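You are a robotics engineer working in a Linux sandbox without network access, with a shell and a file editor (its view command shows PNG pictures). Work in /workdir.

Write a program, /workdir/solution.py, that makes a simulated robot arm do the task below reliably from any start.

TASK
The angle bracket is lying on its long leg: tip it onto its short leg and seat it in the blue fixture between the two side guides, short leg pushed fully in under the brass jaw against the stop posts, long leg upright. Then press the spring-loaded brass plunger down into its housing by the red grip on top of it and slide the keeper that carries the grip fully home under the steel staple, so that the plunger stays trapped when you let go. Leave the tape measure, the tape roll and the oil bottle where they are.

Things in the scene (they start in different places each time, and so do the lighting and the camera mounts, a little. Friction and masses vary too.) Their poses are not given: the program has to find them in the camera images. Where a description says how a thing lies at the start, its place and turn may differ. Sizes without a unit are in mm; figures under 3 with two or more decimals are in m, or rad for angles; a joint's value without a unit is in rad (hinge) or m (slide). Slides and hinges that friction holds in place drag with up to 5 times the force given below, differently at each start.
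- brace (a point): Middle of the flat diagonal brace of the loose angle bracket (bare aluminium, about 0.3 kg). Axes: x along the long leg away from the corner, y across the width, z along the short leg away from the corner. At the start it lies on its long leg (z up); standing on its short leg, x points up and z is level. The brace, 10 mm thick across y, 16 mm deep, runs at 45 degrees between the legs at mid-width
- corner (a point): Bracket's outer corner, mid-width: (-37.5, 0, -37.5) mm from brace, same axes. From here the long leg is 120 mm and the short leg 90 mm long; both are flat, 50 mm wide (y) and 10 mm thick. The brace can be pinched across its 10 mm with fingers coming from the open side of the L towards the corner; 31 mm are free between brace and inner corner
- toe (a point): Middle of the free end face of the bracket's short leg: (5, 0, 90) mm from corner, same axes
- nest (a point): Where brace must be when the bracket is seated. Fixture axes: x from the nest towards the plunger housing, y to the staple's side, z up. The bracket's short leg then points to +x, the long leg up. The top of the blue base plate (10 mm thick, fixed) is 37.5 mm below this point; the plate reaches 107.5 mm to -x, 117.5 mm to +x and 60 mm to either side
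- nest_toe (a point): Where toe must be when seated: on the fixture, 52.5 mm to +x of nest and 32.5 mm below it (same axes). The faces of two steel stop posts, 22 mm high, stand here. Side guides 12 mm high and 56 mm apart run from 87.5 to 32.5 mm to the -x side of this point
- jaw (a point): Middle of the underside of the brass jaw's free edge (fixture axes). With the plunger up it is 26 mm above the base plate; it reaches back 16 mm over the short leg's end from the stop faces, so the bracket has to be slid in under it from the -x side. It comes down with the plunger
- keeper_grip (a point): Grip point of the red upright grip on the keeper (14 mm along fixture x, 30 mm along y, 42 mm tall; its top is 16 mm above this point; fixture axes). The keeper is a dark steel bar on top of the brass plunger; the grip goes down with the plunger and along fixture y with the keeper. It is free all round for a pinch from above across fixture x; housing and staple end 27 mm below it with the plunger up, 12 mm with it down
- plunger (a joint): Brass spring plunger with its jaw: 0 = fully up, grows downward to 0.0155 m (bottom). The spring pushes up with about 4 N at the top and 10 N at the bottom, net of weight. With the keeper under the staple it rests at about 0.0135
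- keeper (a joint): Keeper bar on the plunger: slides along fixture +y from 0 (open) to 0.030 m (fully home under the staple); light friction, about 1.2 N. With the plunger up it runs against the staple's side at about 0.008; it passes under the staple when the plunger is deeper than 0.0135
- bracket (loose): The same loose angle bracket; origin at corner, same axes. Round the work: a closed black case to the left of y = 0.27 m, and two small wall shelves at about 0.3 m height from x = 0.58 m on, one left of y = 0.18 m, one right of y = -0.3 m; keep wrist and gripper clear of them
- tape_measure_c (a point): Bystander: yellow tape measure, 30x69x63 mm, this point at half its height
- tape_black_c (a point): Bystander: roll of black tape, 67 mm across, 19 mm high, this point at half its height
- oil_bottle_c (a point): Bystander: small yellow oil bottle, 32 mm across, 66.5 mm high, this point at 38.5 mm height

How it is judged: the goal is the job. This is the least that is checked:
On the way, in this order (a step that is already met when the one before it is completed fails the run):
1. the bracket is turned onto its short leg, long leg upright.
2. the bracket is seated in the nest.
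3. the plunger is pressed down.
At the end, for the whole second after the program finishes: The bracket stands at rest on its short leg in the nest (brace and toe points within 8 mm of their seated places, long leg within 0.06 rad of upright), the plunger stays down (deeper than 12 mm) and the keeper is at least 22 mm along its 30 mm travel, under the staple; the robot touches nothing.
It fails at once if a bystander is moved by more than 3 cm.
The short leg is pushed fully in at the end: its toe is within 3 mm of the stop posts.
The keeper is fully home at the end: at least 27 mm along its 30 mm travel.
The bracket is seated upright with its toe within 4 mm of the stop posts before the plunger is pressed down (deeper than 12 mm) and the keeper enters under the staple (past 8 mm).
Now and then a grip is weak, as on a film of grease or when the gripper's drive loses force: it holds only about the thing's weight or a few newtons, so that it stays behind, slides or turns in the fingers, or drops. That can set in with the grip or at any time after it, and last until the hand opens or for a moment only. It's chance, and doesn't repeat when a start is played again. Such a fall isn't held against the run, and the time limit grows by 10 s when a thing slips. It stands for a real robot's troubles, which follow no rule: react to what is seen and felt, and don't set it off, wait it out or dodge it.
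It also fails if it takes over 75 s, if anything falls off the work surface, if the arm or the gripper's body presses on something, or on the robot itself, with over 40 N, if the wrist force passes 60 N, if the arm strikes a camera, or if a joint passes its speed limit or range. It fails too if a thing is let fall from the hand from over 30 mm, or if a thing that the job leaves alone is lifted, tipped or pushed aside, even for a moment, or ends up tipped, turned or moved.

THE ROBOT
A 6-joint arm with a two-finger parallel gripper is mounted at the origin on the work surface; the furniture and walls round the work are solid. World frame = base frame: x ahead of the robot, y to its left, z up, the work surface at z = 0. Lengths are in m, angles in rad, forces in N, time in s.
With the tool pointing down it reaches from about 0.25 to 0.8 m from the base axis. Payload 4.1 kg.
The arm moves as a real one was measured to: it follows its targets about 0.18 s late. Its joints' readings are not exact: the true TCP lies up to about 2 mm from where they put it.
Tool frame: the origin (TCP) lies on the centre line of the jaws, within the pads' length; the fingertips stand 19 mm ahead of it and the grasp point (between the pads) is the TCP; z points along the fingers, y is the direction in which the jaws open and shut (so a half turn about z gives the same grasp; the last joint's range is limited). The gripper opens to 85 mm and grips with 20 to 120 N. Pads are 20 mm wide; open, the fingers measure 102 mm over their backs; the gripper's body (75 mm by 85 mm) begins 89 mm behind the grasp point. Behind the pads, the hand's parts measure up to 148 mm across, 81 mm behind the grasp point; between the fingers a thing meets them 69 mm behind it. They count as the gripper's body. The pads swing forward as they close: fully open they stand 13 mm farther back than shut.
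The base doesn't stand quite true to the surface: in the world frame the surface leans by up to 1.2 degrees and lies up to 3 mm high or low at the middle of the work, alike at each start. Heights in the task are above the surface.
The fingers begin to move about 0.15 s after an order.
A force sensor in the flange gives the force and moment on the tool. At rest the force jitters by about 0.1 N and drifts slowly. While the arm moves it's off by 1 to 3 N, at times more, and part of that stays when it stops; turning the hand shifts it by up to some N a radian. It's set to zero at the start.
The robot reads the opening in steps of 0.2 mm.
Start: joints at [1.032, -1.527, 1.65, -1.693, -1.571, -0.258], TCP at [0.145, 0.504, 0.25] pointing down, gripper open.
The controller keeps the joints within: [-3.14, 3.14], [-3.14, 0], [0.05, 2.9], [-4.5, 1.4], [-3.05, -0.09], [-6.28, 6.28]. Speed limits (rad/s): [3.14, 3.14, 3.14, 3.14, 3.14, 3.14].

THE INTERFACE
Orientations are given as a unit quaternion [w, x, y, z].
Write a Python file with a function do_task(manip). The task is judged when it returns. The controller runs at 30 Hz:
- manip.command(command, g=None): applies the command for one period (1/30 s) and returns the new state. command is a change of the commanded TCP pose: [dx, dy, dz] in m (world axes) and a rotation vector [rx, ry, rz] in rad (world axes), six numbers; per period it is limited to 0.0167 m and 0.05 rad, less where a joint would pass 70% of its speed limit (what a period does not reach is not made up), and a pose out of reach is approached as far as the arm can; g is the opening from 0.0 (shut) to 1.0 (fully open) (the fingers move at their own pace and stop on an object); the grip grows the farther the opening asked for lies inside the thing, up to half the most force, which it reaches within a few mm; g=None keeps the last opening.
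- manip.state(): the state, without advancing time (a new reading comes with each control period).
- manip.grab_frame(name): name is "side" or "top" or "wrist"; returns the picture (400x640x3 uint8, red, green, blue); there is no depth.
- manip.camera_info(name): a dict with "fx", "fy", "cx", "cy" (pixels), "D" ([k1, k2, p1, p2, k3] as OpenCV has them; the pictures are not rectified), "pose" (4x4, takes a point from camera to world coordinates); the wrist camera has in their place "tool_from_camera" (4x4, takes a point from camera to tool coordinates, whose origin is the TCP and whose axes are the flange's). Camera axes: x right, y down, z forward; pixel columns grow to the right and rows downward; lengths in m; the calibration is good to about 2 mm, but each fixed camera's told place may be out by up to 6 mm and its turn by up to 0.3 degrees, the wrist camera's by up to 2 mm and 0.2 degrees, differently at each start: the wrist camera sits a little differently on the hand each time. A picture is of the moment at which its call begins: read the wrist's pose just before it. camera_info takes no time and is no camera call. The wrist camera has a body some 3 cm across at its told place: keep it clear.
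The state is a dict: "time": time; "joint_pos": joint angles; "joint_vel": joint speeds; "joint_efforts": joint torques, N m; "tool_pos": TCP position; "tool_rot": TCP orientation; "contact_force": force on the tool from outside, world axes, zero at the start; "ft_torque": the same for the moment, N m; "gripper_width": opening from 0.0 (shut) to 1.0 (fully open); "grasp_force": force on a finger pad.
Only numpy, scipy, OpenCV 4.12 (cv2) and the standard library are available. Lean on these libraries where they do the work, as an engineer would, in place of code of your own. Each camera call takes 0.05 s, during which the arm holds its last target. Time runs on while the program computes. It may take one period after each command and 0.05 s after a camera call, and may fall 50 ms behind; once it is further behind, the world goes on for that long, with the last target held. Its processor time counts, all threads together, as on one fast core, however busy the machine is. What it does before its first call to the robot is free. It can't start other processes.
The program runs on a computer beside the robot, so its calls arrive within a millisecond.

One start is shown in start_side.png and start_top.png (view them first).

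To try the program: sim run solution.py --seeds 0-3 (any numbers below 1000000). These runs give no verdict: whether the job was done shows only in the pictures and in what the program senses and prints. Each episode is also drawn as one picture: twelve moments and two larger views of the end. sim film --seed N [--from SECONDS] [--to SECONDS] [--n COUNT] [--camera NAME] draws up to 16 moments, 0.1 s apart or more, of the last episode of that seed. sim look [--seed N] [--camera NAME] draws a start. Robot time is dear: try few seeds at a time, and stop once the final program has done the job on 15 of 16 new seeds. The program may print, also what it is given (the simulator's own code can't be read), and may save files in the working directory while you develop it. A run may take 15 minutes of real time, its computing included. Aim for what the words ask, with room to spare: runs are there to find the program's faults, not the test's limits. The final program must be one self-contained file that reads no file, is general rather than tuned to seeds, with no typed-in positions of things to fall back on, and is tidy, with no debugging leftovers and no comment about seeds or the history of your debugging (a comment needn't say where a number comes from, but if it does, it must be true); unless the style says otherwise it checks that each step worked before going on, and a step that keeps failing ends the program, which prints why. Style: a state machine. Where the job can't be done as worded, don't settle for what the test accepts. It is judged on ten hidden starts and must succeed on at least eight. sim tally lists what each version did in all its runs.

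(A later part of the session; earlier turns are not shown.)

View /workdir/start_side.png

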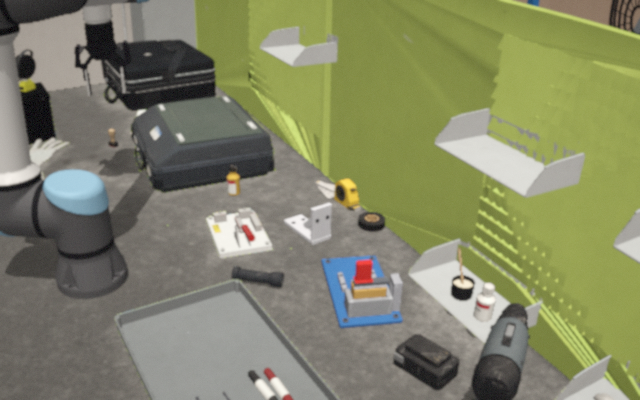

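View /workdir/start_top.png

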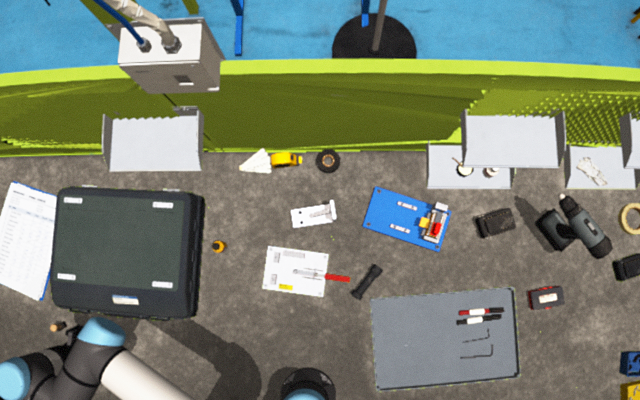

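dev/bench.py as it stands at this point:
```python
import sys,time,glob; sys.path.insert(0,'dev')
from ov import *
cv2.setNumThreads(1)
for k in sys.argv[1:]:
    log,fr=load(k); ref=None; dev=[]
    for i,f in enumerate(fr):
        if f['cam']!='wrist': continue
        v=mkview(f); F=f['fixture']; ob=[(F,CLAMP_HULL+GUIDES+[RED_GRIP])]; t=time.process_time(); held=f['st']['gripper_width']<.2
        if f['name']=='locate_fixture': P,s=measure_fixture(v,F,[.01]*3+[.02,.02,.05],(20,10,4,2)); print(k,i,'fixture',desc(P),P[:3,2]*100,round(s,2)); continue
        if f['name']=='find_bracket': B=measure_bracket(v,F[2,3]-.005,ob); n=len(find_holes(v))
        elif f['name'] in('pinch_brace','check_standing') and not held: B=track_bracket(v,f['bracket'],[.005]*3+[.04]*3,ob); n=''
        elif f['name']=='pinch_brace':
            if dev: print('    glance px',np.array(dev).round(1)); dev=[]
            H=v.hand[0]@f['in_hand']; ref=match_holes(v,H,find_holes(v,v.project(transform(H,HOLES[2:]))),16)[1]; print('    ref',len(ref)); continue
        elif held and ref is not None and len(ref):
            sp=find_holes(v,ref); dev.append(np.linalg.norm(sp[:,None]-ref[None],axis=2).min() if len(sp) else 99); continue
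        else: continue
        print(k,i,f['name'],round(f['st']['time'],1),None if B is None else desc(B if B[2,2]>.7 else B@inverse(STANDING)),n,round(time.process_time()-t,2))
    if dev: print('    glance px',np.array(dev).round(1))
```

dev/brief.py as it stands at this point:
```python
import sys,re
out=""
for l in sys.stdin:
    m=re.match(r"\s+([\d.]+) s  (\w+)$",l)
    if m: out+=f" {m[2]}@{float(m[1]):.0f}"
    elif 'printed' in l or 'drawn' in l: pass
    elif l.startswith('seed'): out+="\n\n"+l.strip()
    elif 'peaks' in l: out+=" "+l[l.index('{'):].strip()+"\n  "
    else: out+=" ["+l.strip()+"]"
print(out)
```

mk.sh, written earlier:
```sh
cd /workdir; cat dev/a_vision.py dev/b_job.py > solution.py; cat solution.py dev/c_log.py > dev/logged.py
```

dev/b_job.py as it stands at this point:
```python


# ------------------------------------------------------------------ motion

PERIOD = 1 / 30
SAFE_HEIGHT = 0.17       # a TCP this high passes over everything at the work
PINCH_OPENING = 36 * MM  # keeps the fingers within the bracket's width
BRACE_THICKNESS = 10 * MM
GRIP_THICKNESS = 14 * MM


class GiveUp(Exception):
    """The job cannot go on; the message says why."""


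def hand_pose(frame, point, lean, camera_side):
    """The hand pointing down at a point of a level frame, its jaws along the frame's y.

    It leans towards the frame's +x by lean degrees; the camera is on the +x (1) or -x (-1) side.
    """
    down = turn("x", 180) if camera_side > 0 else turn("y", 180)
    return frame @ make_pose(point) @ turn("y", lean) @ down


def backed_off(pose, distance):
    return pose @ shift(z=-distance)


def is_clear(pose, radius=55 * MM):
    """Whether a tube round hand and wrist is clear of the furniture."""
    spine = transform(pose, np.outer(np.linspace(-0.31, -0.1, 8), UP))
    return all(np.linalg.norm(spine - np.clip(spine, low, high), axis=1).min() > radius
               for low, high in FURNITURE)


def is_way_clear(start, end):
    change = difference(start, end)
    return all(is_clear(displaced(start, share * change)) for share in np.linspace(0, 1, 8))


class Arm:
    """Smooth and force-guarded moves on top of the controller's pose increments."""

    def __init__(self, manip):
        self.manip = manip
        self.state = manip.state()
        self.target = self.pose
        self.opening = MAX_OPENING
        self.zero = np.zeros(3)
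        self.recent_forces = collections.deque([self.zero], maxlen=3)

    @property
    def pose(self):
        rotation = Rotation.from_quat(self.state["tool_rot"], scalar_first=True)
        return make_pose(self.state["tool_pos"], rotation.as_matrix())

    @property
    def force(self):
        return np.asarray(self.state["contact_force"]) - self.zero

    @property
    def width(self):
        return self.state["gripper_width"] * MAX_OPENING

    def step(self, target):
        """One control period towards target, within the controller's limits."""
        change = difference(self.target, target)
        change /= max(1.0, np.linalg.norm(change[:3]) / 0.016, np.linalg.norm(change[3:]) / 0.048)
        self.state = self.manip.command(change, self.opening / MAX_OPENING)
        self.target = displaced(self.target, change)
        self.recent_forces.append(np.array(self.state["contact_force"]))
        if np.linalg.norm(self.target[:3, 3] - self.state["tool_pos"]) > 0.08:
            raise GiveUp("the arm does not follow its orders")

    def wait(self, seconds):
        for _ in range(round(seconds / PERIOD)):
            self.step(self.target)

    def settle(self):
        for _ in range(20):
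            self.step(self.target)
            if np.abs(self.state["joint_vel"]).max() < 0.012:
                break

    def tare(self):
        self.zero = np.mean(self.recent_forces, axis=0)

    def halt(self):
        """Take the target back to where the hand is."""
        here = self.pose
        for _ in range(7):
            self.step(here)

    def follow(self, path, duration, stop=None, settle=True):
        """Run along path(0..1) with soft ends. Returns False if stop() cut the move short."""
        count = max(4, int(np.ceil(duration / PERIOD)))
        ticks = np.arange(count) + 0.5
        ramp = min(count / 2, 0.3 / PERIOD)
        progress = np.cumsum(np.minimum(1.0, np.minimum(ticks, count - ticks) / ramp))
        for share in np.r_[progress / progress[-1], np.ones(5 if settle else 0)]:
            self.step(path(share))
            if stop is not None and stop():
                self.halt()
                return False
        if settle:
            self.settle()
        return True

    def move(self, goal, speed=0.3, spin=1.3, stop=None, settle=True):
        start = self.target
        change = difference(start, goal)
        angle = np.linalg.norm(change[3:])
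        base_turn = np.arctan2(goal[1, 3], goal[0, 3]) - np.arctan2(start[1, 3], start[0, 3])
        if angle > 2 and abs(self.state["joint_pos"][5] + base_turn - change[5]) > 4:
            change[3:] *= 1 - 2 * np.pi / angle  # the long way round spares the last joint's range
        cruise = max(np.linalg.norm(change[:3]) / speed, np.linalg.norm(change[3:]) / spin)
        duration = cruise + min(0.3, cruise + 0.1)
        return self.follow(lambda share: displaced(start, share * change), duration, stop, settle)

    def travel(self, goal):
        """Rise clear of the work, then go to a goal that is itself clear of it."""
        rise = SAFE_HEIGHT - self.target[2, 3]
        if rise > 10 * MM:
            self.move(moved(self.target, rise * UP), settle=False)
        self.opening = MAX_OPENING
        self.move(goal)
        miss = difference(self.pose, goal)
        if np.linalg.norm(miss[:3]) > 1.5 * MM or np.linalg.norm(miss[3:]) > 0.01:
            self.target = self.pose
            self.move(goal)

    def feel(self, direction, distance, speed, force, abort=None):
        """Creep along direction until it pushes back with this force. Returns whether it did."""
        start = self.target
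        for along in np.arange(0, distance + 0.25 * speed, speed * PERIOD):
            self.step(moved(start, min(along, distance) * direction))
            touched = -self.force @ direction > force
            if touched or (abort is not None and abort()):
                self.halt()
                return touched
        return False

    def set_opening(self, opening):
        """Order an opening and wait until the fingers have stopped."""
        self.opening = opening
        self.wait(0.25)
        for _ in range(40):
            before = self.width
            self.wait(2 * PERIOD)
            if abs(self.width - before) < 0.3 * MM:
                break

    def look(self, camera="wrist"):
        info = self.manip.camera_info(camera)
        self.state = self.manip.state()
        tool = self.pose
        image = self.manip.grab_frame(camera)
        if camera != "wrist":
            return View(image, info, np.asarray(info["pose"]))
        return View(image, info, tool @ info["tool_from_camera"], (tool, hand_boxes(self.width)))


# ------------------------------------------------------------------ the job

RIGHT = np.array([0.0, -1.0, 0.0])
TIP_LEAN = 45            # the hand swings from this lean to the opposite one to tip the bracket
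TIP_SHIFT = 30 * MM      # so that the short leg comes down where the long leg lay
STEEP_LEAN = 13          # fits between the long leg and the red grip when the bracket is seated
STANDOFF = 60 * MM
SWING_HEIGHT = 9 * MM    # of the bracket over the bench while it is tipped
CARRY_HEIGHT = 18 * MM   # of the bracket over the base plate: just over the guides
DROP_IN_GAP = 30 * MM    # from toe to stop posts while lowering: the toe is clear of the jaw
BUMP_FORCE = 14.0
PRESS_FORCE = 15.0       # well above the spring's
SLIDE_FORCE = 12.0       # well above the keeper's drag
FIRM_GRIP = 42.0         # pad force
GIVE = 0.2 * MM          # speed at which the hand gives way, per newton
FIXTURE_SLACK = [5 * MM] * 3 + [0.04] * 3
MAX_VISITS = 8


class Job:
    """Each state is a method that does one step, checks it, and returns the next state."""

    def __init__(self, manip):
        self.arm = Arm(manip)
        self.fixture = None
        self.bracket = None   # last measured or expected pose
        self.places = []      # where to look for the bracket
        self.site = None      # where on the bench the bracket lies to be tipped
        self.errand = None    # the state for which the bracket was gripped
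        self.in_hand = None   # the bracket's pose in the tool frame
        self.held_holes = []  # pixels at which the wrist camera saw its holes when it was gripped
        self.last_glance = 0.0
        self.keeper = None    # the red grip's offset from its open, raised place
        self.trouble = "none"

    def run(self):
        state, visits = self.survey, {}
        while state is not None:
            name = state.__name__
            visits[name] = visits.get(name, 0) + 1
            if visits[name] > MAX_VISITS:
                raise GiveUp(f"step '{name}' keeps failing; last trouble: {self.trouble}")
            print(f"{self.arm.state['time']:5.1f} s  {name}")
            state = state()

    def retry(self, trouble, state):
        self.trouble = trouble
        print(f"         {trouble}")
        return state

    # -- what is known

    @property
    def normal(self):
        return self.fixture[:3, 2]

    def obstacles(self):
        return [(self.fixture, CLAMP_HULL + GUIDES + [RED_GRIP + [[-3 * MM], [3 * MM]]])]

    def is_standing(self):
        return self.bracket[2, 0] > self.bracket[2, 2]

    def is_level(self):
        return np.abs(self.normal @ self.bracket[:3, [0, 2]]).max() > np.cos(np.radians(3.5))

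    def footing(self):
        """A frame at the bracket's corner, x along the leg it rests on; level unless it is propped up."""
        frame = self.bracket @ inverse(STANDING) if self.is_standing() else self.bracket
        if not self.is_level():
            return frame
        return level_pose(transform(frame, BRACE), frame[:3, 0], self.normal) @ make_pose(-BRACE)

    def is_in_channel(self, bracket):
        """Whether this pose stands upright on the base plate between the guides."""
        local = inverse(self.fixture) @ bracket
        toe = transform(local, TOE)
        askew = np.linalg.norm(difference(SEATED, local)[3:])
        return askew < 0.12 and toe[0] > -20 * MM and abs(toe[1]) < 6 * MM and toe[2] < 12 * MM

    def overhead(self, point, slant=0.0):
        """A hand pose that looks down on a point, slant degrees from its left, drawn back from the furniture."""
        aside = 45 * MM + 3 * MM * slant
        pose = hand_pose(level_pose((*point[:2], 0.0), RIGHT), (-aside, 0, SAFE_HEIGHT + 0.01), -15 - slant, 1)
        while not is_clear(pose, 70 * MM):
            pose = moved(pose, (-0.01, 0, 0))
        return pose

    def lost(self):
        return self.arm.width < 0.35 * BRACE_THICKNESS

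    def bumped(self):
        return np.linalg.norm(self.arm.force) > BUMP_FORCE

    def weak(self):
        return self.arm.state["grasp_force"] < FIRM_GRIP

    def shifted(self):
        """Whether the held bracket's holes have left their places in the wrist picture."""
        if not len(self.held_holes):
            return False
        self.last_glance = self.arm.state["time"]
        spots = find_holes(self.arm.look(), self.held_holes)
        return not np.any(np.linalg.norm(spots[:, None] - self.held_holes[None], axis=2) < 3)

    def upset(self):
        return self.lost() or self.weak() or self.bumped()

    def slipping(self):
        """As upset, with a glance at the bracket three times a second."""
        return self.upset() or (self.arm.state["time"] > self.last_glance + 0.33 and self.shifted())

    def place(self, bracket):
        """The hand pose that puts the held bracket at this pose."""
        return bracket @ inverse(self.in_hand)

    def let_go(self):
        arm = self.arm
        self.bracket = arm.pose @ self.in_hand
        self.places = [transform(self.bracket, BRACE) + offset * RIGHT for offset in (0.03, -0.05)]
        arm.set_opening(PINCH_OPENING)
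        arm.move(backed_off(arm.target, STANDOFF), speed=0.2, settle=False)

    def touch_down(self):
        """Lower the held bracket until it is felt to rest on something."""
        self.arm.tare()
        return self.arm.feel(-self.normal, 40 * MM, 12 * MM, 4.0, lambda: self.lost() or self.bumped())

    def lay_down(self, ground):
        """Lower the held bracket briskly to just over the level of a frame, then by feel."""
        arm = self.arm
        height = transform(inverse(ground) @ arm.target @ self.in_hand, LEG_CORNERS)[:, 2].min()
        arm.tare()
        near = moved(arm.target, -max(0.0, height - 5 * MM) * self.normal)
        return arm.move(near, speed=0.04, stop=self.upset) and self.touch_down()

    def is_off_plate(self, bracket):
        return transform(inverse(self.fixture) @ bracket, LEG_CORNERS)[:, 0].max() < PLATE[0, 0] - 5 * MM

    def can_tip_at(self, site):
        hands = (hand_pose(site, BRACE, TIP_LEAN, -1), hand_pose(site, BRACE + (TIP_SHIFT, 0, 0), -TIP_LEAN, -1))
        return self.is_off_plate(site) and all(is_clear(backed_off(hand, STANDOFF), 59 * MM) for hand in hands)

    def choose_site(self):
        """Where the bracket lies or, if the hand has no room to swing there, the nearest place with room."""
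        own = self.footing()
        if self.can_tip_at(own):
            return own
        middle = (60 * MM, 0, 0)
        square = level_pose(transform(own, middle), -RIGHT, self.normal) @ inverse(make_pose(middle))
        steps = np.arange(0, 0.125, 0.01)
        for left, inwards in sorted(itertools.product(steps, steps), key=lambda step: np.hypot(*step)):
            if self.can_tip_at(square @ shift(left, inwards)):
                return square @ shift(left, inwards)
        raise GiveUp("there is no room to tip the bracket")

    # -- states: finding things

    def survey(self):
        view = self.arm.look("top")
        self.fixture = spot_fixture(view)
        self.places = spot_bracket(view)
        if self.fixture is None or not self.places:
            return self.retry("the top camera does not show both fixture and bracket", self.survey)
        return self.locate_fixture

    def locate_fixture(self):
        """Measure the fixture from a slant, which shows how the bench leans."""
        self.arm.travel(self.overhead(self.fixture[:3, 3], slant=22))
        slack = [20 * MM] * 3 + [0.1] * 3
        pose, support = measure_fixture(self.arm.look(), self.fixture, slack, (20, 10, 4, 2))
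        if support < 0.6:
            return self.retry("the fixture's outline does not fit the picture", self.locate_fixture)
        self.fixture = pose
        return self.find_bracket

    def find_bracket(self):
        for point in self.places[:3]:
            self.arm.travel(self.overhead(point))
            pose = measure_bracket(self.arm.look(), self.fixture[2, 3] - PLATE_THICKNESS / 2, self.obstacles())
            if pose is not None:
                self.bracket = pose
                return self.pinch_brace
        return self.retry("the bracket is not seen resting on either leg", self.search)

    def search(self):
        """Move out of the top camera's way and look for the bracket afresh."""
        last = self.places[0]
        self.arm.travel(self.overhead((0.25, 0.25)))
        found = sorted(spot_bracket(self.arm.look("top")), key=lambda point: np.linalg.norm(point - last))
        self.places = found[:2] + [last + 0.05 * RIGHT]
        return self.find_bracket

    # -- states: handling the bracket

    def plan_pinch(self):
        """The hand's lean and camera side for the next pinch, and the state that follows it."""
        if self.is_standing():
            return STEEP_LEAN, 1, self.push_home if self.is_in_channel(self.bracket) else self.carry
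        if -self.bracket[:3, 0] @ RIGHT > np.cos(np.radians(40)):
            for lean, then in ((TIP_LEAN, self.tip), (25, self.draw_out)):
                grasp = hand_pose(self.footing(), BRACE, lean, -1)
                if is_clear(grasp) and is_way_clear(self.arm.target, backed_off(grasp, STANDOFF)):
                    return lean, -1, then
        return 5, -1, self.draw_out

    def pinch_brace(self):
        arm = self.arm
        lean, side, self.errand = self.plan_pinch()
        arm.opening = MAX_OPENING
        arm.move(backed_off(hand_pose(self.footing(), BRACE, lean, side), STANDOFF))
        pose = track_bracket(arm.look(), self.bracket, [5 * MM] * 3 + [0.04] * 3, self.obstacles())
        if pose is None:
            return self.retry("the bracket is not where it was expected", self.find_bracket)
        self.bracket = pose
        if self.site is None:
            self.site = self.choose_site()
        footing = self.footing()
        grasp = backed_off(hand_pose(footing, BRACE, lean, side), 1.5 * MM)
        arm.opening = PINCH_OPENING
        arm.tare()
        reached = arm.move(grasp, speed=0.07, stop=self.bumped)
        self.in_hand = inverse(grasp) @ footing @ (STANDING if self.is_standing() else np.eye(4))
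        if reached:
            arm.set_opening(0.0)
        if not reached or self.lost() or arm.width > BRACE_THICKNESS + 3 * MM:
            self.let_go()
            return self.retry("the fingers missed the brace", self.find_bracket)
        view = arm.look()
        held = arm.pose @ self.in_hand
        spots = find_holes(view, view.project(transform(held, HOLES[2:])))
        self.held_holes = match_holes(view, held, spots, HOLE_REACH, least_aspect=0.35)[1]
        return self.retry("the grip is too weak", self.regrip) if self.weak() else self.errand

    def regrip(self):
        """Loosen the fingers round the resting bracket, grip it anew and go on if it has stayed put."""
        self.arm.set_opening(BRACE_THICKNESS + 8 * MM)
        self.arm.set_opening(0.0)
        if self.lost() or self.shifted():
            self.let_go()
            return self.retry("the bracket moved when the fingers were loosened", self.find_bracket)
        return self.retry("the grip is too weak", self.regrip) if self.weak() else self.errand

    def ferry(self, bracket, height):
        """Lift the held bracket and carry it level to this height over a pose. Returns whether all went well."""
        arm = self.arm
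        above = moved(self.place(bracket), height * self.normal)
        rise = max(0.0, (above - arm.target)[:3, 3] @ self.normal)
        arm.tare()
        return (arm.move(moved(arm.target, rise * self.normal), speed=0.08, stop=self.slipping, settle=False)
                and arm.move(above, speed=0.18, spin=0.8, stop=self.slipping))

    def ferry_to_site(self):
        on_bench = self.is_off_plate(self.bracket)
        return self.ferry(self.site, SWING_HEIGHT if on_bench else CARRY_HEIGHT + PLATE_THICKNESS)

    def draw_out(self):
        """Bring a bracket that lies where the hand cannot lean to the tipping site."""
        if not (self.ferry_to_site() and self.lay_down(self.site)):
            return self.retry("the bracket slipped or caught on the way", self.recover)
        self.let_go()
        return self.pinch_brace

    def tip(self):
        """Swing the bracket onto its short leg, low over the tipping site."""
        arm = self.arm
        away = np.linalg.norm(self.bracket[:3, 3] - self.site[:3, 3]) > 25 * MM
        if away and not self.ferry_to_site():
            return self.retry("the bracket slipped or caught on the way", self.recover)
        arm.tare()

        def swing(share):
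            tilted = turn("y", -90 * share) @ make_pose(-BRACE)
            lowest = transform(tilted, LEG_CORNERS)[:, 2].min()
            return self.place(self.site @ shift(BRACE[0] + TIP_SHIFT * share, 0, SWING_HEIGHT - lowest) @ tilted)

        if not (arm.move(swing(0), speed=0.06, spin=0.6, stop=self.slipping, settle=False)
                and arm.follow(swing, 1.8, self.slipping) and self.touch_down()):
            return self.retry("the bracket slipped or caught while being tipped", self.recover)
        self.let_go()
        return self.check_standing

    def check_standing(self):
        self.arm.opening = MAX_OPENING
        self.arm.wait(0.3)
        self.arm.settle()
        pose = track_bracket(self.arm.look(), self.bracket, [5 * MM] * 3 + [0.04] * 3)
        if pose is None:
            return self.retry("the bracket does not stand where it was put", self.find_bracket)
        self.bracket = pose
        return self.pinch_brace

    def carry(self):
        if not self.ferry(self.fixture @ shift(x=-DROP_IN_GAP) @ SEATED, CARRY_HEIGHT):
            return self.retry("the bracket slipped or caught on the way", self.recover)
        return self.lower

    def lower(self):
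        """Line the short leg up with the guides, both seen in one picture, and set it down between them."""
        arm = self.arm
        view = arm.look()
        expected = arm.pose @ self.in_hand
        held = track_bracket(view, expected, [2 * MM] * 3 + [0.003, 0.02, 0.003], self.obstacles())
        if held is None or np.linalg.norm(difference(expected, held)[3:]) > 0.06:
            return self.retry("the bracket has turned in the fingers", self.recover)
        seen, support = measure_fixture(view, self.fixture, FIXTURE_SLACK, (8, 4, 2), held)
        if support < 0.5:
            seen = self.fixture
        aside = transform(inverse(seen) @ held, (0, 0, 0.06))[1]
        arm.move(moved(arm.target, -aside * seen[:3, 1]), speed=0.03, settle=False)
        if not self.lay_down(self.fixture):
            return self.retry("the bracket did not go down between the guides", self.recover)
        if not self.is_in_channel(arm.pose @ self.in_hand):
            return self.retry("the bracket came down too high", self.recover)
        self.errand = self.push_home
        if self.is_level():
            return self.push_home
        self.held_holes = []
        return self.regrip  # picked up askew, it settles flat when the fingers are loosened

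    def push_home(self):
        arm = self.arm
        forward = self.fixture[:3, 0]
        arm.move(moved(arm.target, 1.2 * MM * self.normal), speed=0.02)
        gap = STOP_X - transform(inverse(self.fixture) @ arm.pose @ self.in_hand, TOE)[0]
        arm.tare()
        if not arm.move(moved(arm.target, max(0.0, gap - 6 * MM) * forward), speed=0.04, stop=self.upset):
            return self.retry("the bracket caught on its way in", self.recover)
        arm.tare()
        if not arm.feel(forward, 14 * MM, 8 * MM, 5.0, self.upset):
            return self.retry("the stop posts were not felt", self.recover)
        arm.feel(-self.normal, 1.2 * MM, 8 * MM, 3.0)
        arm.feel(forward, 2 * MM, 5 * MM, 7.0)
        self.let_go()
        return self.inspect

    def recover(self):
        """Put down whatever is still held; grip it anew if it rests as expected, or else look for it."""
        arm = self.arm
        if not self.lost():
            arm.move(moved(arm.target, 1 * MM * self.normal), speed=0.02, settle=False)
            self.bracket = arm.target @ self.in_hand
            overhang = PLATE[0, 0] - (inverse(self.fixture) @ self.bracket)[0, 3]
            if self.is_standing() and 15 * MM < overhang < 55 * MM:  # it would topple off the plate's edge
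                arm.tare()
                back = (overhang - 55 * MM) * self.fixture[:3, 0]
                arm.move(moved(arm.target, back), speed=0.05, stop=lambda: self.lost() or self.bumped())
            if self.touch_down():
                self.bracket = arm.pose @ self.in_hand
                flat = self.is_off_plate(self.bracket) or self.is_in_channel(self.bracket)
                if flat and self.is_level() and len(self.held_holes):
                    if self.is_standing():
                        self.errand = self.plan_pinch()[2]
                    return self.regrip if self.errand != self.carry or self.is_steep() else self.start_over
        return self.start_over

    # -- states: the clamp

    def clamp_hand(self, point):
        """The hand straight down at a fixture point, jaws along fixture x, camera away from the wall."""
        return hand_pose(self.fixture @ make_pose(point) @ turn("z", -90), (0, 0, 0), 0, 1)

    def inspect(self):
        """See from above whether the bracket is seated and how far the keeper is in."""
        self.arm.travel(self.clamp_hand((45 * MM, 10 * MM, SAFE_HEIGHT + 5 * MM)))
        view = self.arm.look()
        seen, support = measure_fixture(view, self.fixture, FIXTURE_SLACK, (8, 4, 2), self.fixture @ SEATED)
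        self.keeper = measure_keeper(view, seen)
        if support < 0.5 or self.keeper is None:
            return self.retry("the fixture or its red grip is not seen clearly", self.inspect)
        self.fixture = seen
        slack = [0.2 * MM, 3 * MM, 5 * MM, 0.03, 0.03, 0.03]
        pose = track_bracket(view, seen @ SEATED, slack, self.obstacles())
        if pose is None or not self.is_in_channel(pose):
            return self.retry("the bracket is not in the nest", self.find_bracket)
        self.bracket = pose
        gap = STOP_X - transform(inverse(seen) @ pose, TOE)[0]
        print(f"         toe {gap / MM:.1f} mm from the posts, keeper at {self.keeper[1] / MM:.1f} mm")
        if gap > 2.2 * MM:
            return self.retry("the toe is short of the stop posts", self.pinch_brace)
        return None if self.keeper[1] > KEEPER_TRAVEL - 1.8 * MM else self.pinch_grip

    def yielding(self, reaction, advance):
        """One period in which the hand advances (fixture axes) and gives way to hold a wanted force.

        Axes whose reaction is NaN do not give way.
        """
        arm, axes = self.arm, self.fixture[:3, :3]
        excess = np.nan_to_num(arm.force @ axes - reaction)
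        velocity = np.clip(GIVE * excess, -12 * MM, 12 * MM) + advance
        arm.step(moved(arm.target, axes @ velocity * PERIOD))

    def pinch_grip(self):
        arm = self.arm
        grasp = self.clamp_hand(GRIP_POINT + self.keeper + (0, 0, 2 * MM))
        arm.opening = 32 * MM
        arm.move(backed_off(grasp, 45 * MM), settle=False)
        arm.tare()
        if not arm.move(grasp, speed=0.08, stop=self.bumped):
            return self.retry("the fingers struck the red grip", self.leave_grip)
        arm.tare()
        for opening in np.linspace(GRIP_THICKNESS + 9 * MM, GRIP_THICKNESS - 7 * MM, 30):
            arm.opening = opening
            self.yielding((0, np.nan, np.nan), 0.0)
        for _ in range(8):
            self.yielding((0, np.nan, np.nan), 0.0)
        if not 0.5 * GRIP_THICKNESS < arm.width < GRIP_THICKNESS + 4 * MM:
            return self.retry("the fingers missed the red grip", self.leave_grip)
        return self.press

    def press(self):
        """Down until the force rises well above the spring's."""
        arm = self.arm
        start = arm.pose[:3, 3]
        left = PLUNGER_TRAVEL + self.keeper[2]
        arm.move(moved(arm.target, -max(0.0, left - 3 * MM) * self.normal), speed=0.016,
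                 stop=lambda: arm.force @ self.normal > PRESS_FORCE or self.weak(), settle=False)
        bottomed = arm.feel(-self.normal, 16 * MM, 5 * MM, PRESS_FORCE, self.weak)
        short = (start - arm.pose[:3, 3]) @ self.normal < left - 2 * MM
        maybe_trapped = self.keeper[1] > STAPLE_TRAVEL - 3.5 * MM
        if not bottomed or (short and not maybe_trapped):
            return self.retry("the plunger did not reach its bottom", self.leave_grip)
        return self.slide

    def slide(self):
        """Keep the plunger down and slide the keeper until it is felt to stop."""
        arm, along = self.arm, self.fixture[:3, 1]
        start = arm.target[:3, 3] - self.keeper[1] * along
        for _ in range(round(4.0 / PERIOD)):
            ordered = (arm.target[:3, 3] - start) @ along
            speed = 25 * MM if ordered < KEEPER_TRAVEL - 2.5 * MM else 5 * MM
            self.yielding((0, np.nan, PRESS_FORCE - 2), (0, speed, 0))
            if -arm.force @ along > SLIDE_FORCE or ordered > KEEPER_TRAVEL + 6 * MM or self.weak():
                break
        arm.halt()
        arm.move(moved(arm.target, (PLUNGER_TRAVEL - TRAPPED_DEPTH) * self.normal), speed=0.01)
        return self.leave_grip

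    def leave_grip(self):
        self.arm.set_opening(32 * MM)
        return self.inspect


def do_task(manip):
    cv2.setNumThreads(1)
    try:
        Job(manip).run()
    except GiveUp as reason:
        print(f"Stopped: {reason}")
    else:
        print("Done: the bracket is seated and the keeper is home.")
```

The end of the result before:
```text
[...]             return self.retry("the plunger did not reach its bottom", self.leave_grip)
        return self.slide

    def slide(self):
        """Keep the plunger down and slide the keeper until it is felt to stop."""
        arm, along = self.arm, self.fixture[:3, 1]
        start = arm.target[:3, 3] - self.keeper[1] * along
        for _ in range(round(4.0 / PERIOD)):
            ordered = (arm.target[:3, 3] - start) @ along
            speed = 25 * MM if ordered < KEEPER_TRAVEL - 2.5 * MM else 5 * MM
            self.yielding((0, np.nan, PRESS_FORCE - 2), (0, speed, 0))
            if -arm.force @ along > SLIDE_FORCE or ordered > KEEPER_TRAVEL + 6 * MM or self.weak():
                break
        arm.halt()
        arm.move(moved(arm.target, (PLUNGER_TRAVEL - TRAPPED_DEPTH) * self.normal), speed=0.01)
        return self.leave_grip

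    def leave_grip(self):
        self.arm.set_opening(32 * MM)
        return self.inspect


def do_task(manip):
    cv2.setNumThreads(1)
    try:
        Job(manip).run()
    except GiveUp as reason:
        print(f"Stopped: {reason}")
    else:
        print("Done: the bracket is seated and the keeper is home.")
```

```bash
cd /workdir; python3 - <<'E'
s=open('dev/b_job.py').read()
a=s.index("    def recover"); b=s.index("    # -- states: the clamp")
s=s[:a]+'''    def recover(self):
        """Put down whatever is still held; grip it anew if it rests as expected, or else look for it."""
        rests = not self.lost() and self.put_down_here()
        self.bracket = self.arm.pose @ self.in_hand
        in_channel = self.is_in_channel(self.bracket)
        flat = rests and self.is_level() and (in_channel or self.is_off_plate(self.bracket))
        if not flat or self.shifted():
            self.let_go()
            return self.find_bracket
        if self.errand == self.tip and self.is_standing():
            self.let_go()
            return self.check_standing
        if self.regripped:
            self.let_go()
            return self.pinch_brace
        if self.is_standing():
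            self.errand = self.push_home if in_channel else self.carry
        return self.regrip

'''+s[b:]
s=s.replace('''    def is_off_plate(self''','''    def put_down_here(self):
        """Set the held bracket down, first backing off if it would topple from the plate's edge."""
        arm = self.arm
        arm.move(moved(arm.target, 1 * MM * self.normal), speed=0.02, settle=False)
        overhang = PLATE[0, 0] - (inverse(self.fixture) @ arm.target @ self.in_hand)[0, 3]
        if self.errand == self.carry and 15 * MM < overhang < 55 * MM:
            arm.tare()
            back = (overhang - 55 * MM) * self.fixture[:3, 0]
            arm.move(moved(arm.target, back), speed=0.05, stop=lambda: self.lost() or self.bumped())
        return self.touch_down()

    def is_off_plate(self''')
s=s.replace("        self.arm.set_opening(BRACE_THICKNESS + 8 * MM)\n","        self.regripped = True\n        self.arm.set_opening(PINCH_OPENING)\n")
s=s.replace("        self.last_glance = 0.0\n","        self.last_glance = 0.0\n        self.regripped = False\n")
s=s.replace('''        view = arm.look()
        held = arm.pose @ self.in_hand
''','''        self.regripped = False
        view = arm.look()
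        held = arm.pose @ self.in_hand
''')
s=s.replace('''        away = np.linalg.norm(self.bracket[:3, 3] - self.site[:3, 3]) > 25 * MM
        if away and not''','''        way = transform(self.site, LEG_CORNERS) - transform(self.bracket, LEG_CORNERS)
        if np.abs(way).max() > 12 * MM and not''')
s=s.replace("arm.move(moved(arm.target, 1.2 * MM * self.normal), speed=0.02)","arm.move(moved(arm.target, 1.2 * MM * self.normal), speed=0.02, settle=False)\n        arm.wait(0.2)")
s=s.replace("        arm.move(moved(arm.target, (PLUNGER_TRAVEL - TRAPPED_DEPTH) * self.normal), speed=0.01)","        arm.move(moved(arm.target, (PLUNGER_TRAVEL - TRAPPED_DEPTH) * self.normal), speed=0.01, settle=False)")
s=s.replace("32 * MM","GRIP_OPENING").replace("GRIP_THICKNESS = 14 * MM\n","GRIP_THICKNESS = 14 * MM\nGRIP_OPENING = 32 * MM\n")
s=s.replace("GRIP_THICKNESS - 7 * MM, 30)","GRIP_THICKNESS - 7 * MM, 22)")
open('dev/b_job.py','w').write(s)
E
sh dev/mk.sh; python3 dev/bench.py 234312 457098| grep find_; mk(){ cat dev/logged.py dev/hook.py > dev/st.py; echo "$1" >> dev/st.py; sim run dev/st.py --seeds $2 | python3 dev/brief.py; }
mk "HOOK=SC['loose']" 17; mk "_stage(-0.01,-0.012)" 16;  sim run dev/logged.py --seeds 19-22 | python3 dev/brief.py
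```

```text
234312 2 find_bracket 4.8 [ 469.99 -126.64   -6.76   -0.64   -1.45   96.64] 7 0.15
234312 6 find_bracket 13.4 [ 471.11 -124.8    -8.11   -0.82   -1.8    96.36] 7 0.3
234312 29 find_bracket 34.1 [ 539.59 -211.17    2.93    0.55  -16.44 -115.45] 9 0.23
234312 30 find_bracket 35.6 [ 537.98 -211.71    3.69    0.23  -15.91 -115.3 ] 7 0.15
234312 32 find_bracket 41.2 [ 538.78 -211.33    2.67    0.3   -16.31 -115.41] 7 0.14
457098 2 find_bracket 5.5 [466.92 -77.57 -10.25  -0.17  -2.63  80.23] 9 0.59
457098 11 find_bracket 23.7 [479.   -52.62  -8.18  -0.81  -1.82  90.41] 7 0.35
457098 34 find_bracket 45.8 [ 478.49 -124.99   -9.71    0.41   -8.73  -92.63] 9 0.18
457098 36 find_bracket 50.7 [ 478.42 -125.08  -10.06    0.41   -8.73  -92.63] 8 0.16
457098 37 find_bracket 51.8 [ 479.82 -123.92   -7.81    0.74   -8.55  -92.75] 12 0.21


seed 17: ran (49.48 s, 1.07 s of it while the program computed) {'wrist_N': 24.27, 'joint_speed': 0.43}
   survey@0 locate_fixture@0 find_bracket@3 pinch_brace@4 tip@8 check_standing@13 pinch_brace@13 carry@17 [FORCED DROP] [the bracket slipped or caught on the way] recover@19 find_bracket@22 pinch_brace@23 carry@26 lower@28 regrip@30 push_home@31 inspect@36 [toe 0.8 mm from the posts, keeper at -0.1 mm] pinch_grip@39 press@42 slide@44 leave_grip@46 inspect@47 [toe 0.7 mm from the posts, keeper at 29.7 mm] [Done: the bracket is seated and the keeper is home.] [log 434448 normal [-0.0078 -0.0189  0.9998]] [1 run]


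seed 16: ran (49.32 s, 1.25 s of it while the program computed) {'wrist_N': 22.76, 'joint_speed': 0.42}
   survey@0 locate_fixture@0 find_bracket@3 pinch_brace@5 tip@8 check_standing@13 pinch_brace@13 carry@17 lower@19 [STAGED DROP] find_bracket@22 pinch_brace@24 carry@27 lower@28 regrip@30 push_home@31 inspect@36 [toe 0.4 mm from the posts, keeper at 2.4 mm] pinch_grip@39 press@41 slide@44 leave_grip@46 inspect@46 [toe 0.4 mm from the posts, keeper at 30.0 mm] [Done: the bracket is seated and the keeper is home.] [log 234312 normal [-0.0091 -0.0186  0.9998]] [1 run]


seed 19: ran (40.53 s, 1.43 s of it while the program computed) {'wrist_N': 22.98, 'joint_speed': 0.43}
   survey@0 locate_fixture@0 find_bracket@3 pinch_brace@5 tip@8 check_standing@14 pinch_brace@14 carry@17 lower@20 push_home@22 inspect@27 [toe 0.8 mm from the posts, keeper at 2.3 mm] pinch_grip@30 press@32 slide@35 leave_grip@37 inspect@38 [toe 0.8 mm from the posts, keeper at 29.5 mm] [Done: the bracket is seated and the keeper is home.] [log 080706 normal [-0.0055 -0.0233  0.9997]]

seed 20: ran (41.6 s, 2.13 s of it while the program computed) {'wrist_N': 23.32, 'joint_speed': 0.42}
   survey@0 locate_fixture@0 find_bracket@3 pinch_brace@5 tip@9 check_standing@14 pinch_brace@14 carry@18 lower@21 push_home@23 inspect@28 [toe 0.8 mm from the posts, keeper at 2.1 mm] pinch_grip@30 press@33 slide@36 leave_grip@38 inspect@38 [toe 0.7 mm from the posts, keeper at 29.8 mm] [Done: the bracket is seated and the keeper is home.] [log 980830 normal [-0.0111 -0.0204  0.9997]]

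seed 21: ran (40.78 s, 1.42 s of it while the program computed) {'wrist_N': 22.81, 'joint_speed': 0.43}
   survey@0 locate_fixture@0 find_bracket@3 pinch_brace@5 tip@8 check_standing@14 pinch_brace@14 carry@17 lower@20 push_home@22 inspect@27 [toe 0.4 mm from the posts, keeper at 1.6 mm] pinch_grip@30 press@33 slide@35 leave_grip@37 inspect@38 [toe 0.6 mm from the posts, keeper at 30.0 mm] [Done: the bracket is seated and the keeper is home.] [log 375773 normal [-0.0119 -0.0198  0.9997]]

seed 22: ran (40.26 s, 1.23 s of it while the program computed) {'wrist_N': 23.52, 'joint_speed': 0.43}
   survey@0 locate_fixture@0 find_bracket@3 pinch_brace@5 tip@8 check_standing@13 pinch_brace@14 carry@17 lower@20 push_home@22 inspect@27 [toe 0.6 mm from the posts, keeper at 1.3 mm] pinch_grip@29 press@32 slide@35 leave_grip@37 inspect@37 [toe 0.6 mm from the posts, keeper at 29.6 mm] [Done: the bracket is seated and the keeper is home.] [log 022880 normal [-0.0049 -0.0204  0.9998]] [4 run]
```

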